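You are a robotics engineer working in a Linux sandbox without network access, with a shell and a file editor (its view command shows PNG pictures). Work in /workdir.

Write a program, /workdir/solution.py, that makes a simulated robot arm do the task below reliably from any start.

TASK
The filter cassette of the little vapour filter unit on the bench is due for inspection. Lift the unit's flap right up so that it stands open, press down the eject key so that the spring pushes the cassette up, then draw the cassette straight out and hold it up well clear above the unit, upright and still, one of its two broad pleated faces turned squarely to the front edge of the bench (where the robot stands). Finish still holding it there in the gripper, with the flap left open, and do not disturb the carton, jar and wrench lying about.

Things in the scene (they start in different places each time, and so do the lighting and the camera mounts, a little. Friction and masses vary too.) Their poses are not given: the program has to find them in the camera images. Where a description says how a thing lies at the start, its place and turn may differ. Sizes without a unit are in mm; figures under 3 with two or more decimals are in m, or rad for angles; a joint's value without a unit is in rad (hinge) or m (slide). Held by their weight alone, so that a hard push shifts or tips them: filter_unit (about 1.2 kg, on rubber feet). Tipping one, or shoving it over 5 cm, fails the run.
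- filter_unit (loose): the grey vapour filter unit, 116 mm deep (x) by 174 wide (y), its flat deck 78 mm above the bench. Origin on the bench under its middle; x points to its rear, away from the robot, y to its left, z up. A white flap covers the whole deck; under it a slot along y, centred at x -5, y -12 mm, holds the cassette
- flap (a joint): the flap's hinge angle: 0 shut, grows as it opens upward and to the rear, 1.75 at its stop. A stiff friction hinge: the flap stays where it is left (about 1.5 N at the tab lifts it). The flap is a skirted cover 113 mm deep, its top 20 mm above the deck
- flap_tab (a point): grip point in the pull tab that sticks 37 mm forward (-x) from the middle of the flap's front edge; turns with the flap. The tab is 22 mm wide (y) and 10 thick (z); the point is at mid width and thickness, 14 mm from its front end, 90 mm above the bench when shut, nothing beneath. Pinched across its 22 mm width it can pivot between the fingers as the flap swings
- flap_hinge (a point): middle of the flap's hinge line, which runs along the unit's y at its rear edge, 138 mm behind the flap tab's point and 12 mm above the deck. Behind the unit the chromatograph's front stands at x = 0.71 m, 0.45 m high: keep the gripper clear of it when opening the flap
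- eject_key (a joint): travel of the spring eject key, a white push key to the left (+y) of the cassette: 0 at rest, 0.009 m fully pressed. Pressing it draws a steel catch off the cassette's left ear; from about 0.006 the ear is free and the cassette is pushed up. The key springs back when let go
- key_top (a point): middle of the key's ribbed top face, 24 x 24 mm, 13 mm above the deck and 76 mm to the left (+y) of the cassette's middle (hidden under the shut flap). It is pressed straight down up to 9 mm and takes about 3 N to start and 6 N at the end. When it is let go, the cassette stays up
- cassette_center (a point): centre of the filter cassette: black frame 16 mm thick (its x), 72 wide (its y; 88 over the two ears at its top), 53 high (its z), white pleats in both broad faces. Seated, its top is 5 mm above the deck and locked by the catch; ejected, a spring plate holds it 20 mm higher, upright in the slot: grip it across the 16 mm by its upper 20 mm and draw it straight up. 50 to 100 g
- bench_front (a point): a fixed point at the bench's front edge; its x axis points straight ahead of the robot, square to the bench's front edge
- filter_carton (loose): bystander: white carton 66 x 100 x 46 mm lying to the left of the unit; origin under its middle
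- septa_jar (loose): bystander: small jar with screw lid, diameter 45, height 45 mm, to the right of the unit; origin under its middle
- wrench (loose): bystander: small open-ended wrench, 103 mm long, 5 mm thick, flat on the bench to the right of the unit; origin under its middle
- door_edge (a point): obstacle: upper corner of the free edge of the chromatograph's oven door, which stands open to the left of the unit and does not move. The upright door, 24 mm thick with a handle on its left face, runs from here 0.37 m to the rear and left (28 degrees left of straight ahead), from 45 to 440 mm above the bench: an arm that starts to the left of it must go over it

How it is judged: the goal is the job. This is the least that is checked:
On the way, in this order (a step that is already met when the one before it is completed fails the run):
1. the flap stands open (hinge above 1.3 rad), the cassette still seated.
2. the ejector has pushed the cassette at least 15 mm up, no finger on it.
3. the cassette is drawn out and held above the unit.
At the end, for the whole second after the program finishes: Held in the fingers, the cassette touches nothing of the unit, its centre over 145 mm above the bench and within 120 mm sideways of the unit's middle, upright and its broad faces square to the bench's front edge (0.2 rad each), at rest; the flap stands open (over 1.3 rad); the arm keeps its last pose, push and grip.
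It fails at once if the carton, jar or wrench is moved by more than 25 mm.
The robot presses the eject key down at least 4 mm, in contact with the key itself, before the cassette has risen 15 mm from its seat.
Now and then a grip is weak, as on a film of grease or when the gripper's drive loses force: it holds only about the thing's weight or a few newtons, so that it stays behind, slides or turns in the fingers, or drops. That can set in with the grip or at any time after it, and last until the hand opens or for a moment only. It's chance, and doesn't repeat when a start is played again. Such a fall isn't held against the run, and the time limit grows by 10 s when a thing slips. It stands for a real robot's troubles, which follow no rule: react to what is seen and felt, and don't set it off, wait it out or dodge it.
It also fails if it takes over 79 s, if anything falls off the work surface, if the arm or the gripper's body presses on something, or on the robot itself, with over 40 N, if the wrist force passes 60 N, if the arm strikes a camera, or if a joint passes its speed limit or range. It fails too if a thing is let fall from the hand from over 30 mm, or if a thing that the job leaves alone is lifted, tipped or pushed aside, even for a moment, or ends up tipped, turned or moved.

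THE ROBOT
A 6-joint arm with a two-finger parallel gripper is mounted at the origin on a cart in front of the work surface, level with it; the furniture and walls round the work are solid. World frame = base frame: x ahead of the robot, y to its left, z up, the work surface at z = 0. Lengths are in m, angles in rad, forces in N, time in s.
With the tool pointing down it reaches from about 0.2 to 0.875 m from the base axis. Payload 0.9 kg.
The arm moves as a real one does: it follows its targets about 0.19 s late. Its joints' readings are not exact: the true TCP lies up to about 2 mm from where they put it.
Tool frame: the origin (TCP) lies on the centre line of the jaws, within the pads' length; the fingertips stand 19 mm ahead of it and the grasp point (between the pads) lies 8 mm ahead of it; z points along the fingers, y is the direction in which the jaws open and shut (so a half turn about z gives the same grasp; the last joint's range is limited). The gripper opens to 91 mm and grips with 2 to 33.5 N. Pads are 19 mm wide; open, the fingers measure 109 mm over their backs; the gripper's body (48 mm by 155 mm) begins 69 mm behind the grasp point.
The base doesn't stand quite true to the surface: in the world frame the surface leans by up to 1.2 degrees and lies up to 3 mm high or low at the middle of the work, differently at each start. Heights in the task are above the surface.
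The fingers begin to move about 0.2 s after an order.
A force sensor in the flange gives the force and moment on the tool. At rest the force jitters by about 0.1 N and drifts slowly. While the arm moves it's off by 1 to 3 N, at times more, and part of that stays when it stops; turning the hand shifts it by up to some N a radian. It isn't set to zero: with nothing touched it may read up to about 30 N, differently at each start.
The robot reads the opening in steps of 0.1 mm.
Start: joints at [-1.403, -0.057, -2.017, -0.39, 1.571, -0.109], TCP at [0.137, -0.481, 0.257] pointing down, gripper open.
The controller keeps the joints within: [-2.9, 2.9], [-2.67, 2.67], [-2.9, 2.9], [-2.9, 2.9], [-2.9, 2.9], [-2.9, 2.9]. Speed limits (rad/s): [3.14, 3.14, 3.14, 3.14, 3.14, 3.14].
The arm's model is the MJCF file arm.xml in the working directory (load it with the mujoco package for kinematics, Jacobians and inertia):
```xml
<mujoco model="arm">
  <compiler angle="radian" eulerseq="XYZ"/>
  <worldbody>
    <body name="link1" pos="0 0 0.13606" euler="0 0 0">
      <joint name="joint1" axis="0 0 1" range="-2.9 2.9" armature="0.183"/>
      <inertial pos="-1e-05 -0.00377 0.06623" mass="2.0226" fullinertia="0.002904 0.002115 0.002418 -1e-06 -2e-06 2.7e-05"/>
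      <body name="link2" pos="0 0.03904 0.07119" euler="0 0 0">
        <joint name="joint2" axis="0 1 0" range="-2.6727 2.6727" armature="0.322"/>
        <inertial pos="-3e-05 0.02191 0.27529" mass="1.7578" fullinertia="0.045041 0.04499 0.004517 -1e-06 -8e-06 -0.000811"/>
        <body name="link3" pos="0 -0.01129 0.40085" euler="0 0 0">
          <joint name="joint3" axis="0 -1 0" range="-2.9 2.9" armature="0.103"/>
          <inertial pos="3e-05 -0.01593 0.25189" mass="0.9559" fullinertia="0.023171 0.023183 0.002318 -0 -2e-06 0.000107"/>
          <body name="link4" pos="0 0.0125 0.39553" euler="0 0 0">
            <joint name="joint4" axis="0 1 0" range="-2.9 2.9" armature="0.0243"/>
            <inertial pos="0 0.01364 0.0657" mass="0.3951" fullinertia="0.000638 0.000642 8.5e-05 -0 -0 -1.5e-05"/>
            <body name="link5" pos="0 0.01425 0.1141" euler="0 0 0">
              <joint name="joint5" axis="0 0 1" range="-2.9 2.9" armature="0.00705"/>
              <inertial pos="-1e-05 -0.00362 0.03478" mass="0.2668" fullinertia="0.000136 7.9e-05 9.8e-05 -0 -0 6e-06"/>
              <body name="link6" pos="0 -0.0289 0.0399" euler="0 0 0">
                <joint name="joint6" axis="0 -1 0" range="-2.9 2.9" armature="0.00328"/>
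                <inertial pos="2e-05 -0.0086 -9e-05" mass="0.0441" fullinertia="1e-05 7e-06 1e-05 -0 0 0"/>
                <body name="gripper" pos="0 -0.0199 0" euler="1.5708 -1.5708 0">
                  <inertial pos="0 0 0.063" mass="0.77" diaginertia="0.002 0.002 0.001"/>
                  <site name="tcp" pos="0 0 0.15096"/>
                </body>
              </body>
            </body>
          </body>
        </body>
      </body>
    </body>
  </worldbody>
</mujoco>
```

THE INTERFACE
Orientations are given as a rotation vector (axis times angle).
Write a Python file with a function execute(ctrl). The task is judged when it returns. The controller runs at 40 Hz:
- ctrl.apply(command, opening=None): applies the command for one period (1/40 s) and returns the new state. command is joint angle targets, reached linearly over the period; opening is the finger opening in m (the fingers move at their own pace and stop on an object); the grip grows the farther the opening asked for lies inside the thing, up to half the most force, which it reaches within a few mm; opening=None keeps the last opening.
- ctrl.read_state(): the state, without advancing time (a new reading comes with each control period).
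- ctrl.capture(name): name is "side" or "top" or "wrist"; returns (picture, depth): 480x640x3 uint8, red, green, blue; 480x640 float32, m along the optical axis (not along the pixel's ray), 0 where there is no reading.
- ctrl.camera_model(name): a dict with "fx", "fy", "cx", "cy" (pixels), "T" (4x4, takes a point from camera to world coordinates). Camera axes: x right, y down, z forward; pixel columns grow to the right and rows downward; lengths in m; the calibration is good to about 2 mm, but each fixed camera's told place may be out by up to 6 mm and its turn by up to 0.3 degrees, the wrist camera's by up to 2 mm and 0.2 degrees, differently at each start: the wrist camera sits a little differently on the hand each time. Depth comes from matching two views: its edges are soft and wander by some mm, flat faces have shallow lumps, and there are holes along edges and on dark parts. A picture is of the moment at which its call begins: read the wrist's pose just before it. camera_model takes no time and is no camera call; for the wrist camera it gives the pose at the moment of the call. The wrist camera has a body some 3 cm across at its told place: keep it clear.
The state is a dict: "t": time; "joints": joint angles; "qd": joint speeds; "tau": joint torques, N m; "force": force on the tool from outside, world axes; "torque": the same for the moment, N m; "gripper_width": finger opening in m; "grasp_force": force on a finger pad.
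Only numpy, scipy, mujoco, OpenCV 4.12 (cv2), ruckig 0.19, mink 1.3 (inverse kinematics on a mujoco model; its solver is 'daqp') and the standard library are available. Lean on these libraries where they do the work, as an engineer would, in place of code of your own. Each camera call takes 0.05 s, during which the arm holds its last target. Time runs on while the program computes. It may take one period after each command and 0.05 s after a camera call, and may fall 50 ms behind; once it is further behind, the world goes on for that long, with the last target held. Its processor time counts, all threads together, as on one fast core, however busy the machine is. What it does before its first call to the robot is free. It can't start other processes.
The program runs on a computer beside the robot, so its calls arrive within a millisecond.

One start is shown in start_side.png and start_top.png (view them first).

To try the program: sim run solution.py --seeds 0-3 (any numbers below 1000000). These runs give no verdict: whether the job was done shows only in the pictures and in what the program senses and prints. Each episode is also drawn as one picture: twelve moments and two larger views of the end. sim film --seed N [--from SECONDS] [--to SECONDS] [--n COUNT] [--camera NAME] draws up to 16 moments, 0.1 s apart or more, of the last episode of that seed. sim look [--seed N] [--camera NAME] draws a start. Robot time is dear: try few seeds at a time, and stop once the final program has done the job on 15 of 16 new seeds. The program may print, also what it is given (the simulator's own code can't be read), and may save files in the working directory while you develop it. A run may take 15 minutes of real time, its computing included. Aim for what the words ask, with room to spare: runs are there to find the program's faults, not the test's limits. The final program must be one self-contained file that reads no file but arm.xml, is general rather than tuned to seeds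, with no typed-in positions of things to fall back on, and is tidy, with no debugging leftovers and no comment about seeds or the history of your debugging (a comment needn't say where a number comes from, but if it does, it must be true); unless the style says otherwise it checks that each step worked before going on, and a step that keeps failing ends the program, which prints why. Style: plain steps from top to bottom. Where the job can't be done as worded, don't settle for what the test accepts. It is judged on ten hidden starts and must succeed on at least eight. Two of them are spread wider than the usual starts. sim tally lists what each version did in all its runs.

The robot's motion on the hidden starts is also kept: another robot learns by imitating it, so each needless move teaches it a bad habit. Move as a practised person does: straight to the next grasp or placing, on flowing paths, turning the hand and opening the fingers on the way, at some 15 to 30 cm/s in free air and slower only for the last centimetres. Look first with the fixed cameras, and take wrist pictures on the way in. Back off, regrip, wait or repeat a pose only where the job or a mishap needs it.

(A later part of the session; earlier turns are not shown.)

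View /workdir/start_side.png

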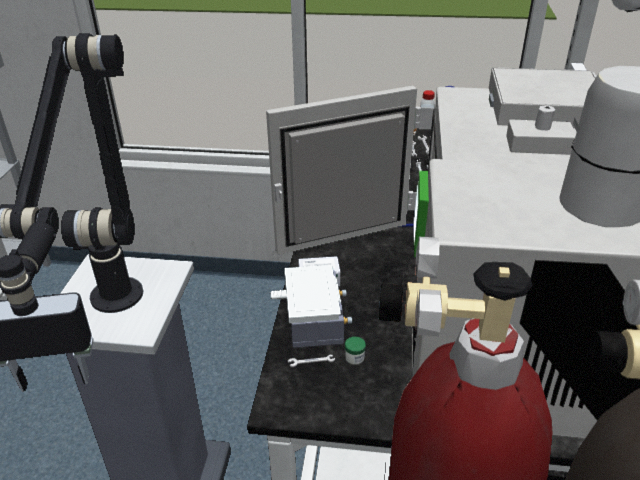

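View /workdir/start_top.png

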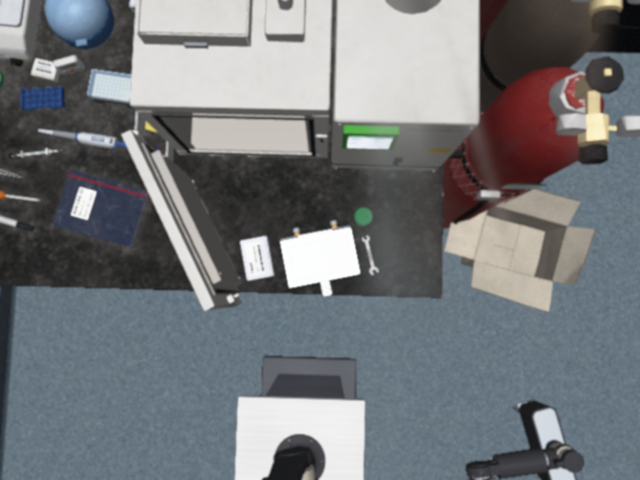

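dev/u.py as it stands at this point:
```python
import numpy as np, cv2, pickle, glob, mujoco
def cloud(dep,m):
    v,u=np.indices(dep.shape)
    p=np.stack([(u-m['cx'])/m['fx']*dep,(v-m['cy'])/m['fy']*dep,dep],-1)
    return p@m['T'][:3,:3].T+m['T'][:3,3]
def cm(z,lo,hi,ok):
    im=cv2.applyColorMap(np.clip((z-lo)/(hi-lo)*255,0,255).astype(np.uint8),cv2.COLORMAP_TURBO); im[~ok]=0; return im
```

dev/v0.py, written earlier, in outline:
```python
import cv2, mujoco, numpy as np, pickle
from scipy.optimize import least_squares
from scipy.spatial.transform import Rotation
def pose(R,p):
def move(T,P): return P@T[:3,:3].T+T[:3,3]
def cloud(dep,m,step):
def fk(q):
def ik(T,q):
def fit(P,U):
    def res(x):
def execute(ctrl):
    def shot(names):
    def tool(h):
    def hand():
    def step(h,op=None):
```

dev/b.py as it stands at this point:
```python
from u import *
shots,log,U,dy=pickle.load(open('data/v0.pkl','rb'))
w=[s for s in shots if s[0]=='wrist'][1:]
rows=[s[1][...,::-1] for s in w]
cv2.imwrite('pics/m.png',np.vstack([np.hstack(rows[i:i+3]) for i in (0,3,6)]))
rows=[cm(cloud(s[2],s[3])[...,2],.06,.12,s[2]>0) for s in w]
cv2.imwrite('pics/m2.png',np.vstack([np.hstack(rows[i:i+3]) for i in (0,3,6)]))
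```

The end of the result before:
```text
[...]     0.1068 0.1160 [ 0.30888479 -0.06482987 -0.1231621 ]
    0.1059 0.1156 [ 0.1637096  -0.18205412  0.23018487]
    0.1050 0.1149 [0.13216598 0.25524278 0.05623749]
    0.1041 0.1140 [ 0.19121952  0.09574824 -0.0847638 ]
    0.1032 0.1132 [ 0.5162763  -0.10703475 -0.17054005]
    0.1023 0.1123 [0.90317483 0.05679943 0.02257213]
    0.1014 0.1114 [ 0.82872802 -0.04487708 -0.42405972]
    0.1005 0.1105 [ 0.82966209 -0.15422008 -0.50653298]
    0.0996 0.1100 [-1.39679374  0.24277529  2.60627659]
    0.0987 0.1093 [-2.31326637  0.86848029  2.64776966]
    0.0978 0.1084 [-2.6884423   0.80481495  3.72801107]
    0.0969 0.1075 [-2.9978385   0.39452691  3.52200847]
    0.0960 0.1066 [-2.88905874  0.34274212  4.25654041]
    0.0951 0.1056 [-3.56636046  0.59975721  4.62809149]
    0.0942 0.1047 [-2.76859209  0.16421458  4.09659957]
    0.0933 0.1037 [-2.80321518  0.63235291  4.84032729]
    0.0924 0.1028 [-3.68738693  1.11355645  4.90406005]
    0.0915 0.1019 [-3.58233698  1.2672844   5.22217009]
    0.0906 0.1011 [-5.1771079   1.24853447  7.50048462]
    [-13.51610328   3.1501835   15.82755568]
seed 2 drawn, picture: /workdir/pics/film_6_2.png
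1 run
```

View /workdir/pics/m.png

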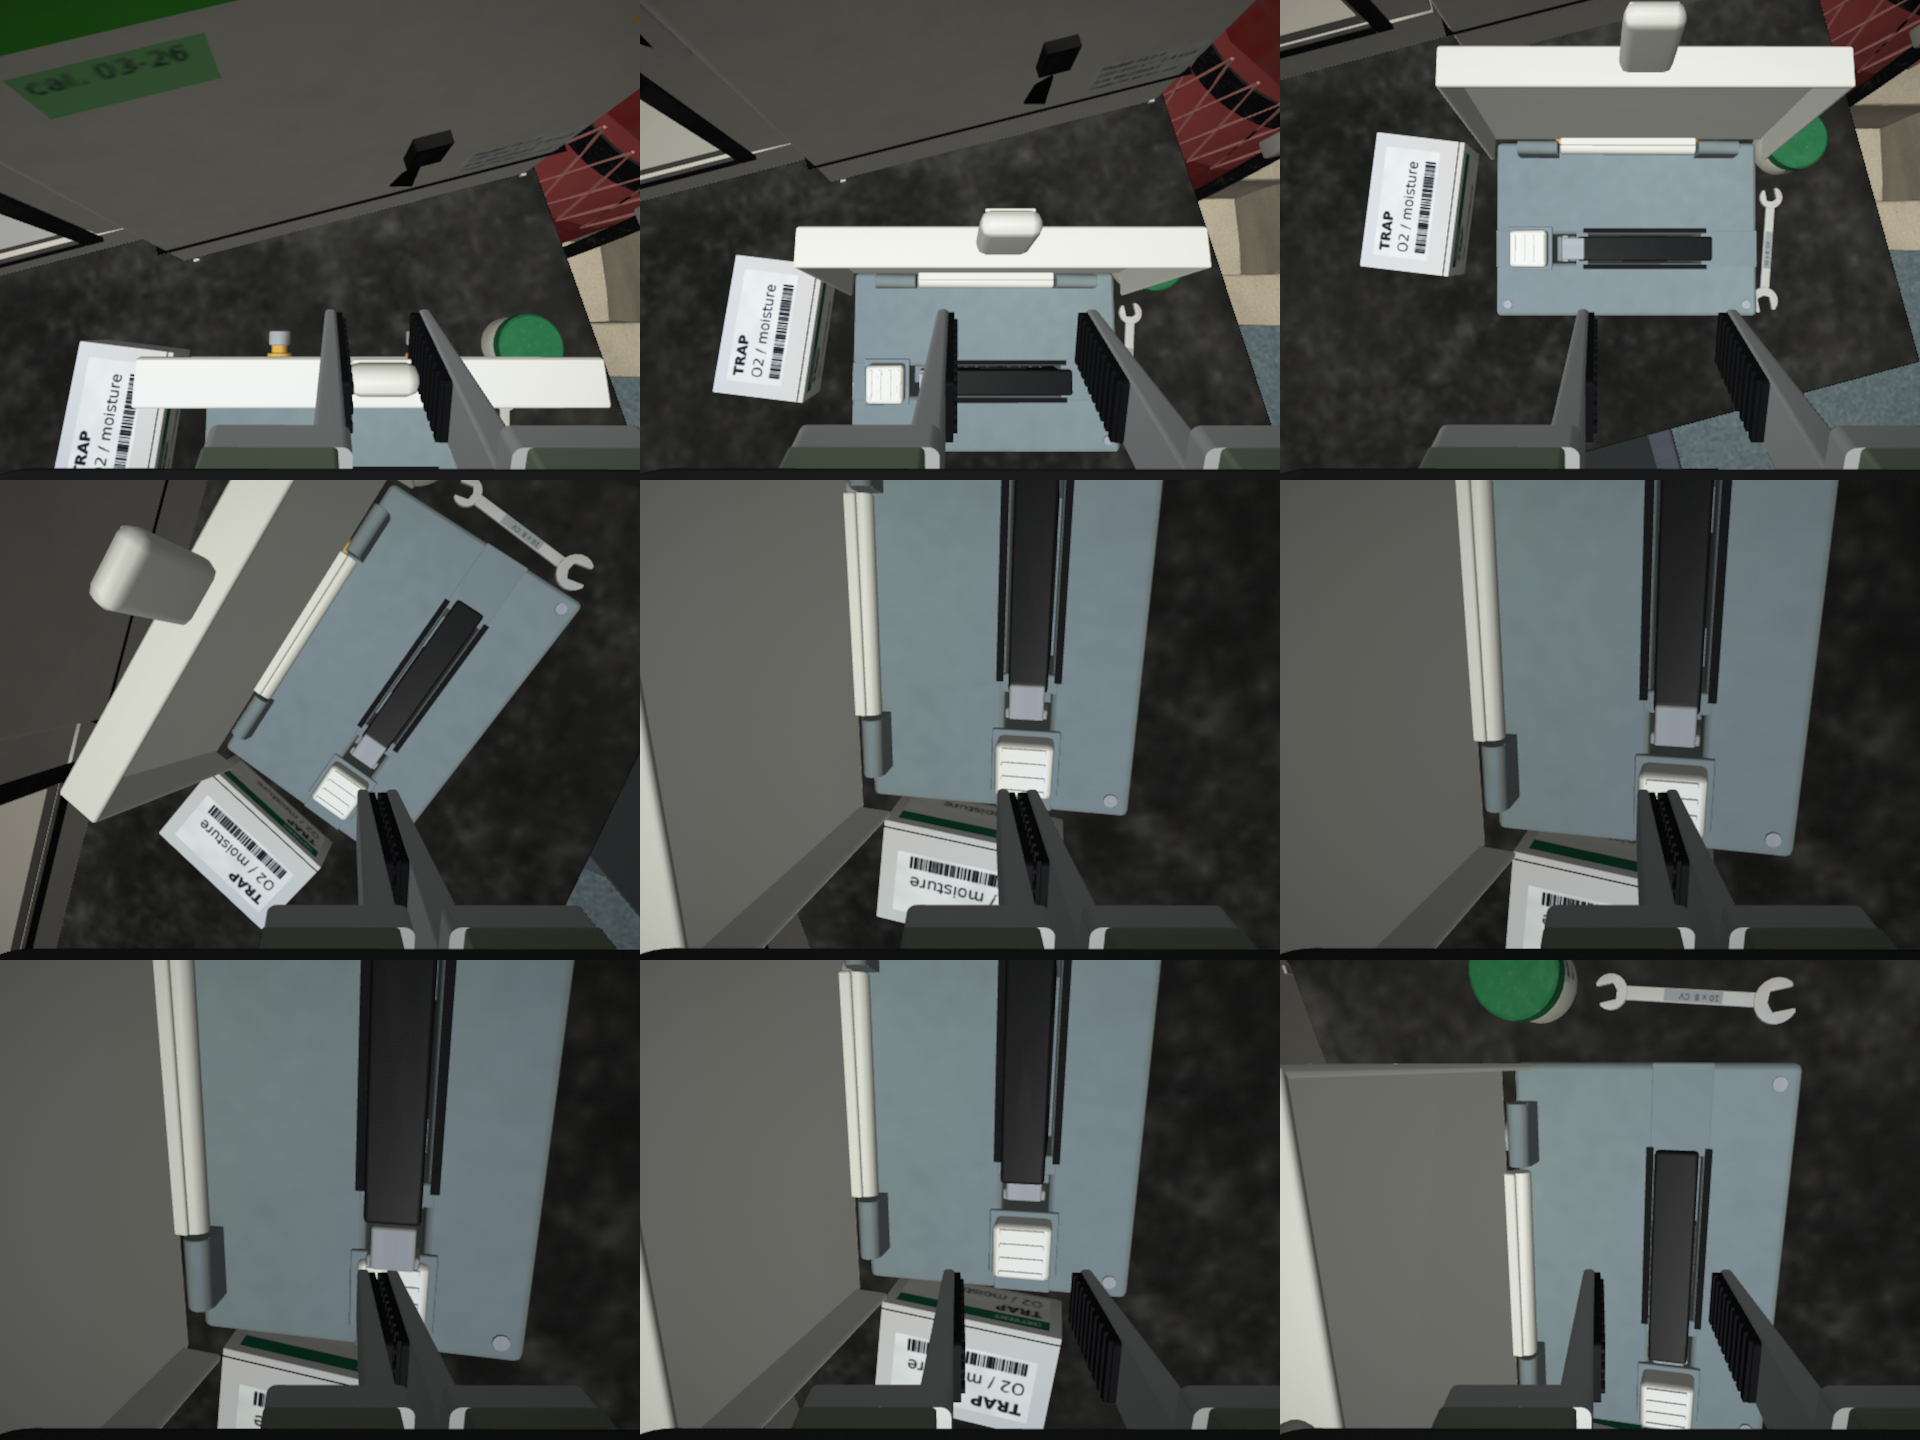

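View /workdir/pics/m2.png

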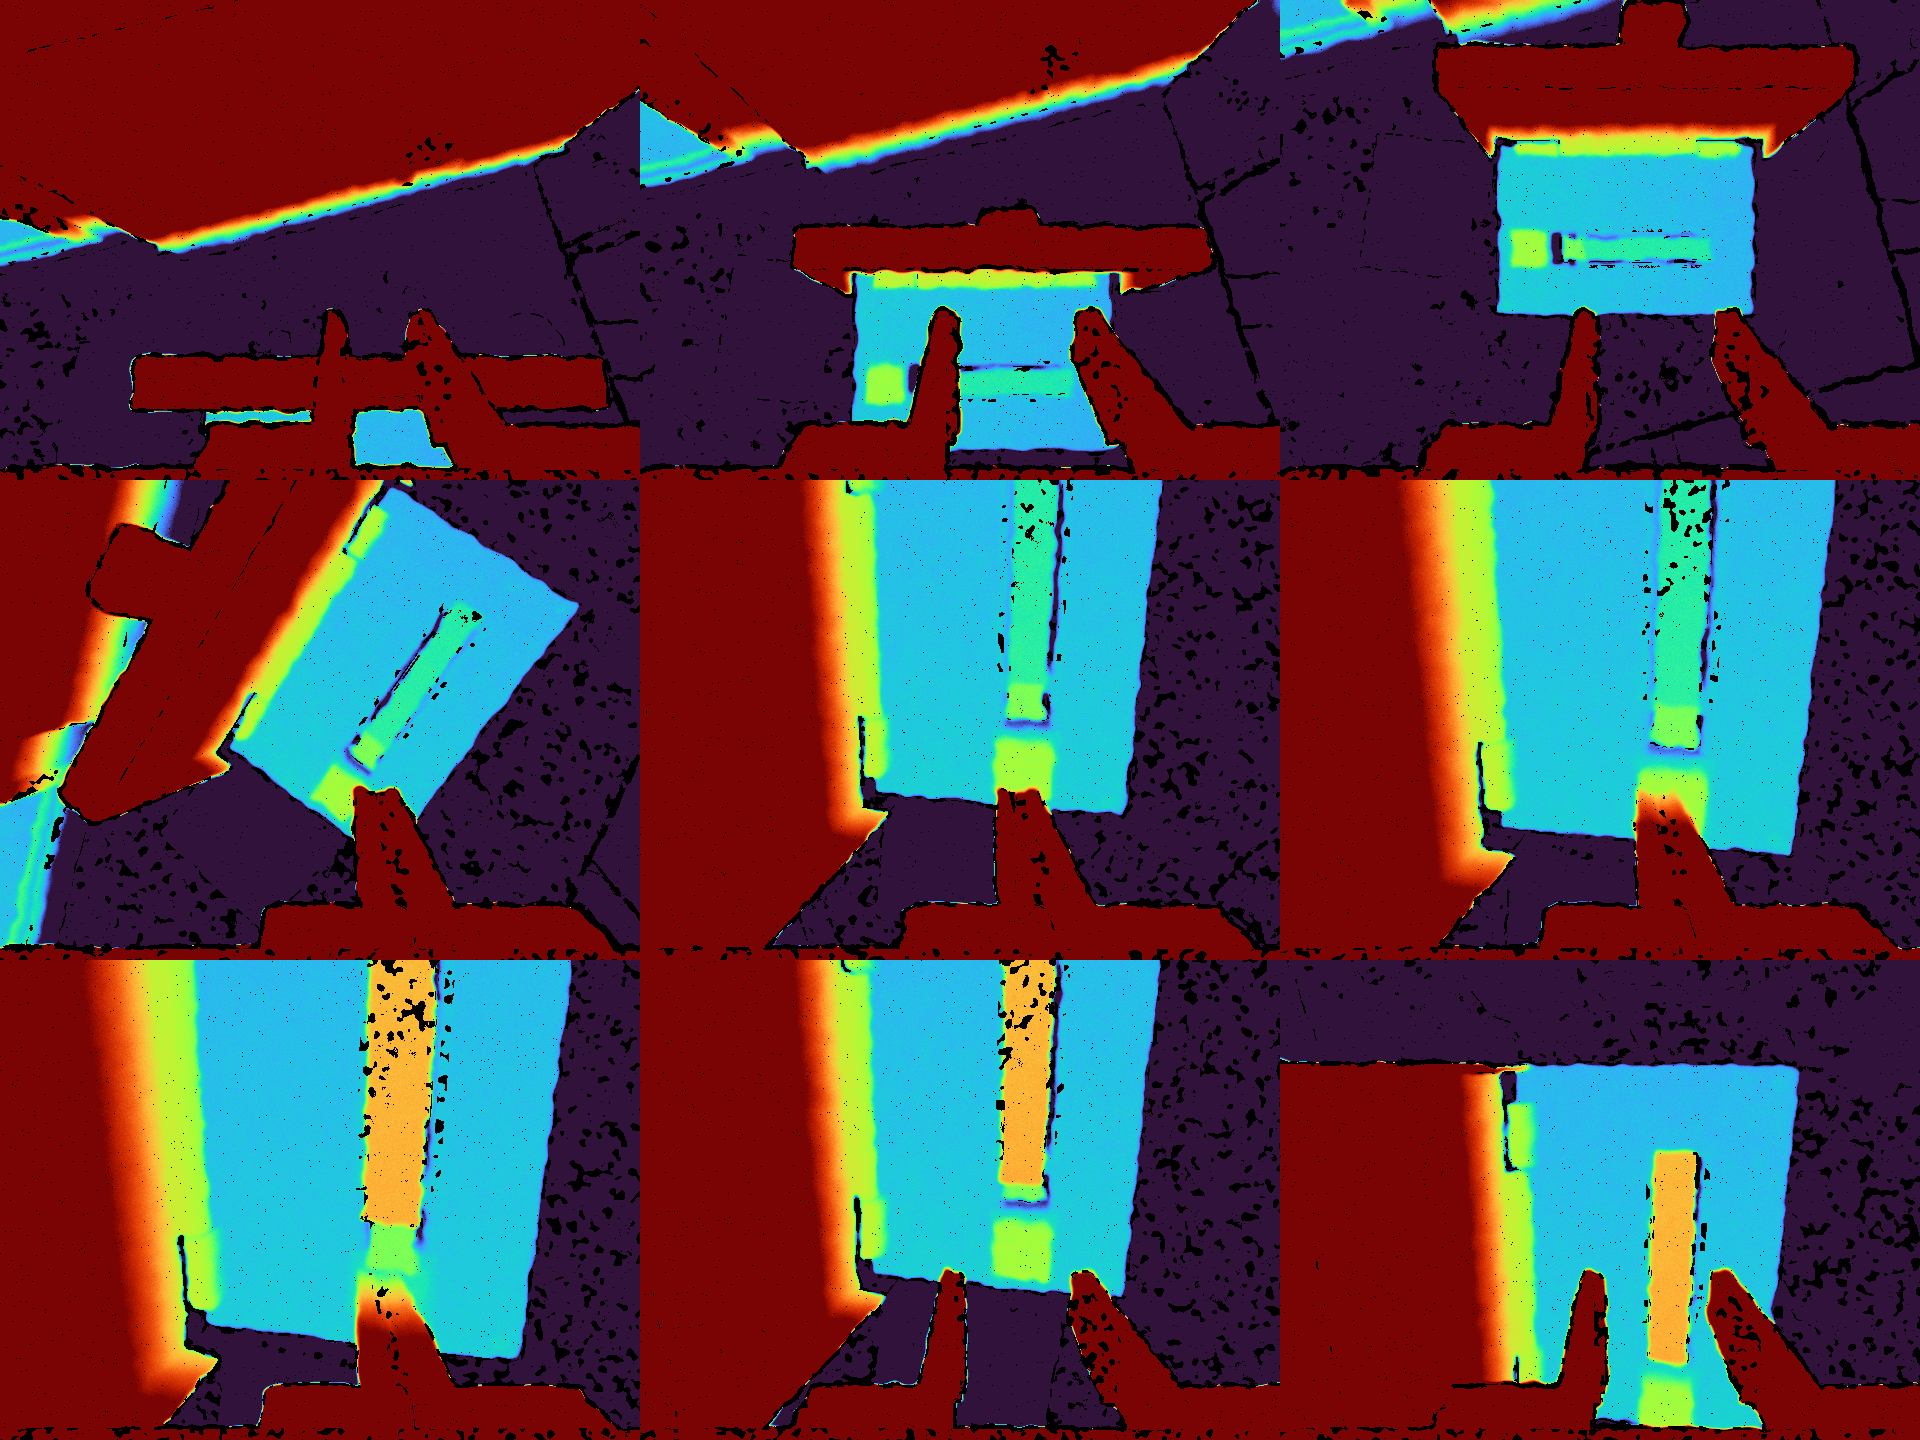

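```bash
cd /workdir; cat > dev/d.py <<'E'
from u import *
from v0 import fk,move
np.set_printoptions(precision=4,suppress=True,linewidth=150)
shots,log,U,dy=pickle.load(open('data/v0.pkl','rb'))
w=[s for s in shots if s[0]=='wrist'][1:]
S=5
def canvas():
    im=np.zeros((1000,1000,3),np.uint8)
    for g in range(-100,101,10):
        cv2.line(im,(500+S*g,0),(500+S*g,1000),(60,60,60) if g%50 else (0,0,160));cv2.line(im,(0,500+S*g),(1000,500+S*g),(60,60,60) if g%50 else (0,0,160))
    return im
def put(im,a,b,col):
    i=(500-S*b).astype(int);j=(500+S*a).astype(int);k=(i>=0)&(i<1000)&(j>=0)&(j<1000);im[i[k],j[k]]=col[k] if np.ndim(col)==2 else col
A=canvas();B=canvas()
for i,col in [(0,(255,0,255)),(2,(255,255,255)),(3,(0,255,255)),(8,(0,255,0))]:
    _,rgb,dep,m,s=w[i];L=move(np.linalg.inv(U),cloud(dep,m)[dep>0])*1000
    k=(abs(L[:,1]+12)<24);put(A,L[k,0]-20,L[k,2]-160,col)
_,rgb,dep,m,s=w[2];L=move(np.linalg.inv(U),cloud(dep,m)[dep>0])*1000;k=(L[:,2]>70)&(L[:,2]<110)
for a in(0,.3,.6):
  for b in(0,.3,.6):put(B,-L[k,1]+a-.3,L[k,0]+b-.3,rgb[dep>0][k][:,::-1])
for g in range(-100,101,10):
    cv2.line(B,(500+S*g,0),(500+S*g,1000),(60,60,60) if g%50 else (0,0,160));cv2.line(B,(0,500+S*g),(1000,500+S*g),(60,60,60) if g%50 else (0,0,160))
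cv2.rectangle(A,(500+int(S*(-5-77.5-20)),500-S*(164+90-160)),(500+int(S*(-5+77.5-20)),500-S*(164-160)),(255,128,0),2)
cv2.imwrite('pics/m.png',np.hstack([A,B]))
for q,s,op in log[135:400:3]:
    T=fk(s['joints']);C=fk(q)
    print('%.2f'%s['t'],op,s['gripper_width'].__round__(4),round(s['grasp_force'],1),move(np.linalg.inv(U),T[:3,3]),T[:3,:3].T@s['force'])
E
python dev/d.py
```

View /workdir/pics/m.png

```text
3.50 None 0.05 0.0 [-0.0796  0.0046  0.1493] [-4.2307  3.2776 20.4342]
3.58 None 0.05 0.0 [-0.0801  0.0037  0.1388] [-3.7693  2.8173 20.4008]
3.65 None 0.05 0.0 [-0.0806  0.0026  0.1283] [-4.1437  3.9989 21.2765]
3.73 None 0.05 0.0 [-0.0812  0.0011  0.1188] [-4.6256  3.7597 20.3519]
3.80 None 0.05 0.0 [-0.0817  0.0004  0.1108] [-4.0701  2.7169 20.3029]
3.88 None 0.05 0.0 [-0.0821  0.0002  0.1051] [-4.3975  3.1359 20.6826]
3.95 None 0.05 0.0 [-0.0823  0.      0.1015] [-4.0427  3.1513 20.7696]
4.03 None 0.05 0.0 [-0.0824 -0.      0.0997] [-4.1121  3.7722 21.3879]
4.10 None 0.05 0.0 [-0.0824 -0.0001  0.0989] [-3.8711  3.7764 21.0029]
4.17 None 0.05 0.0 [-0.0824 -0.0001  0.0985] [-4.2436  3.6908 20.635 ]
4.25 0.023 0.05 0.0 [-0.0824 -0.0001  0.0982] [-4.2821  3.6001 20.9182]
4.33 0.023 0.05 0.0 [-0.0824 -0.0001  0.0981] [-3.9732  3.5703 20.8943]
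4.40 0.023 0.05 0.0 [-0.0825 -0.0001  0.098 ] [-4.0073  3.2912 20.9072]
4.47 0.023 0.044 0.0 [-0.0825 -0.0001  0.098 ] [-4.0512  3.2565 20.5043]
4.55 0.023 0.0338 0.0 [-0.0825 -0.0001  0.0979] [-3.6456  3.3199 20.6904]
4.62 0.023 0.0255 0.0 [-0.0826 -0.      0.0979] [-3.7525  3.2446 20.766 ]
4.70 0.023 0.0235 0.0 [-0.0826 -0.      0.0979] [-4.019   3.4377 20.3479]
4.78 0.023 0.0231 0.0 [-0.0826  0.0001  0.0979] [-3.2637  3.108  20.8476]
4.85 0.023 0.0231 0.0 [-0.0826  0.0001  0.0979] [-3.6872  3.208  20.9135]
4.92 0.023 0.023 0.0 [-0.0826  0.0002  0.0979] [-3.8909  3.4009 20.4631]
5.00 0.022 0.023 0.0 [-0.0826  0.0002  0.0979] [-3.883   3.0229 20.6536]
5.08 0.022 0.023 0.0 [-0.0826  0.0002  0.0979] [-3.9736  3.0877 20.441 ]
5.15 0.022 0.023 0.0 [-0.0826  0.0002  0.0979] [-3.9432  3.3709 20.6344]
5.22 0.022 0.0222 0.0 [-0.0825  0.0005  0.0979] [-4.3727  3.3955 20.8651]
5.30 0.022 0.0221 0.0 [-0.0825  0.0006  0.0979] [-4.2837  3.283  20.8539]
5.38 0.021 0.0221 0.0 [-0.0825  0.0006  0.0979] [-4.0864  3.1183 20.7353]
5.45 0.021 0.022 0.2 [-0.0825  0.0006  0.0979] [-3.6944  3.5939 20.7983]
5.53 0.021 0.022 0.2 [-0.0825  0.0006  0.0979] [-4.3205  3.5976 20.7253]
5.60 0.021 0.0218 16.7 [-0.0825  0.0006  0.0979] [-4.0583  3.3518 20.808 ]
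5.67 0.021 0.0218 16.7 [-0.0825  0.0006  0.0979] [-4.2938  3.5709 20.5369]
5.75 0.021 0.0218 16.8 [-0.0825  0.0006  0.0979] [-4.0395  3.8307 20.6172]
5.83 0.0205 0.0218 16.7 [-0.0825  0.0006  0.0979] [-3.8666  3.4804 20.4895]
5.90 0.0205 0.0218 16.8 [-0.0825  0.0006  0.0979] [-4.2642  3.2284 20.6177]
5.97 0.0205 0.0218 16.8 [-0.0825  0.0006  0.0979] [-4.0248  3.5243 20.5761]
6.05 0.0205 0.0218 16.8 [-0.0825  0.0006  0.0979] [-4.4748  3.5089 20.458 ]
6.12 0.0205 0.0218 16.8 [-0.0825  0.0006  0.0979] [-3.8657  3.4267 20.7258]
6.20 None 0.0218 16.7 [-0.0825  0.0006  0.0979] [-3.7572  3.2187 20.8082]
6.28 None 0.0218 16.7 [-0.0825  0.0006  0.0979] [-4.1456  3.2968 20.6975]
6.35 None 0.0218 16.7 [-0.0825  0.0006  0.0979] [-4.0446  3.1991 20.8187]
6.42 None 0.0218 16.8 [-0.0826  0.0006  0.0985] [-1.9758  3.7431 23.5708]
6.50 None 0.0218 16.8 [-0.0826  0.0006  0.1002] [-1.4453  4.2269 25.2267]
6.58 None 0.0218 16.7 [-0.0826  0.0006  0.103 ] [-1.2604  3.5879 26.0269]
6.65 None 0.0218 16.7 [-0.0825  0.0006  0.1067] [-1.1527  3.601  26.2407]
6.72 None 0.0218 16.7 [-0.0824  0.0006  0.111 ] [-0.7947  2.103  26.2335]
6.80 None 0.0218 16.7 [-0.0819  0.0006  0.1161] [-0.8066  2.2164 26.2075]
6.88 None 0.0218 16.7 [-0.0812  0.0006  0.1216] [-1.776   2.7252 24.6827]
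6.95 None 0.0218 16.7 [-0.0801  0.0006  0.1277] [-3.3214  2.1013 25.4928]
7.03 None 0.0218 16.7 [-0.0785  0.0006  0.1343] [-4.8436  1.2651 25.2992]
7.10 None 0.0218 16.7 [-0.0763  0.0006  0.1413] [-6.439   1.737  23.9408]
7.17 None 0.0218 16.7 [-0.0735  0.0007  0.1488] [-7.4613  1.2046 23.6046]
7.25 None 0.0218 16.7 [-0.0699  0.0007  0.1565] [-9.3689  1.7658 22.2281]
7.33 None 0.0218 16.7 [-0.0656  0.0007  0.1646] [-10.4805   0.8623  21.6935]
7.40 None 0.0218 16.7 [-0.0605  0.0007  0.1727] [-10.3541   0.1916  21.355 ]
7.47 None 0.0218 16.8 [-0.0547  0.0004  0.1807] [-9.3796  0.7228 21.3978]
7.55 None 0.0218 16.7 [-0.0484  0.0004  0.1883] [-9.2689 -0.1806 21.2748]
7.62 None 0.0218 16.7 [-0.0418  0.0002  0.1957] [-7.9541  0.5868 24.6549]
7.70 None 0.0218 16.7 [-0.0348  0.0001  0.2026] [-9.1195 -0.6748 23.8624]
7.78 None 0.0218 16.7 [-0.0273  0.0002  0.2088] [-10.6642  -0.981   22.2644]
7.85 None 0.0218 16.7 [-0.0193  0.0003  0.2145] [-11.2782   0.5258  20.455 ]
7.92 None 0.0218 16.7 [-0.0111  0.0004  0.2196] [-11.199   -0.3434  18.6546]
8.00 None 0.0218 16.7 [-0.0027  0.0005  0.224 ] [-10.6851  -0.7797  17.3763]
8.07 None 0.0218 16.7 [0.0056 0.0006 0.2278] [-11.3456  -0.8934  16.4313]
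8.15 None 0.0218 16.7 [0.0139 0.0007 0.2309] [-10.3756  -0.3873  17.4295]
8.22 None 0.0218 16.7 [0.0221 0.0008 0.2335] [-11.3345  -0.2926  17.0681]
8.30 None 0.0218 16.7 [0.03   0.0008 0.2354] [-11.3672  -1.3197  16.8268]
8.38 None 0.0218 16.7 [0.0375 0.0007 0.2369] [-11.5587  -0.7168  16.9521]
8.45 None 0.0218 16.7 [0.0446 0.0007 0.2379] [-10.0962  -0.3127  16.8007]
8.53 None 0.0218 16.8 [0.0512 0.0007 0.2385] [-10.1754  -0.7965  16.1686]
8.60 None 0.0217 16.8 [0.0572 0.0007 0.2388] [-10.0824  -0.9144  15.8537]
8.68 None 0.0217 16.8 [0.0624 0.0007 0.2388] [-9.9485 -1.7821 14.7164]
8.75 None 0.0217 16.8 [0.0669 0.0008 0.2387] [-9.9788 -1.1437 15.4564]
8.82 None 0.0217 16.7 [0.0706 0.0008 0.2385] [-9.7379 -0.8568 14.7807]
8.90 None 0.0217 16.7 [0.0733 0.0009 0.2383] [-9.7807 -1.5677 15.0797]
8.97 None 0.0217 16.7 [0.0752 0.0009 0.2381] [-9.376  -1.1487 14.4251]
9.05 None 0.0217 16.7 [0.0762 0.0009 0.238 ] [-9.5235 -0.9933 14.4503]
9.12 None 0.0217 16.7 [0.0768 0.0009 0.238 ] [-9.5137 -1.0676 14.5826]
9.20 None 0.0217 16.7 [0.077  0.0009 0.2379] [-10.0021  -1.286   14.4056]
9.38 0.04 0.0217 16.7 [0.0772 0.0009 0.2379] [-9.9311 -1.0385 14.5156]
9.45 0.04 0.0217 16.7 [0.0772 0.0009 0.2379] [-10.2937  -1.2514  14.6718]
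9.53 0.04 0.0217 16.7 [0.0773 0.0009 0.2379] [-9.9372 -0.8428 14.2797]
9.60 0.04 0.025 0.4 [ 0.0772 -0.0002  0.2375] [-9.309   3.1101 18.4038]
9.68 0.04 0.0343 0.0 [ 0.0769 -0.0033  0.236 ] [-9.8147  2.566  18.6857]
9.75 0.04 0.0389 0.0 [ 0.0765 -0.0043  0.235 ] [-9.338   3.202  18.7523]
9.82 0.04 0.0398 0.0 [ 0.0762 -0.0042  0.2343] [-9.444   3.2907 19.0789]
9.90 0.04 0.04 0.0 [ 0.0759 -0.0036  0.2339] [-9.6225  3.1175 19.0202]
9.97 None 0.04 0.0 [ 0.0757 -0.0042  0.2336] [-9.0131  3.8344 19.2072]
10.05 None 0.04 0.0 [ 0.0754 -0.0041  0.2331] [-8.9312  3.5118 18.4854]
10.12 None 0.04 0.0 [ 0.0742 -0.0034  0.2323] [-8.864   3.8149 19.4927]
10.20 None 0.04 0.0 [ 0.0712 -0.0027  0.2334] [-9.1235  4.0534 19.361 ]
```

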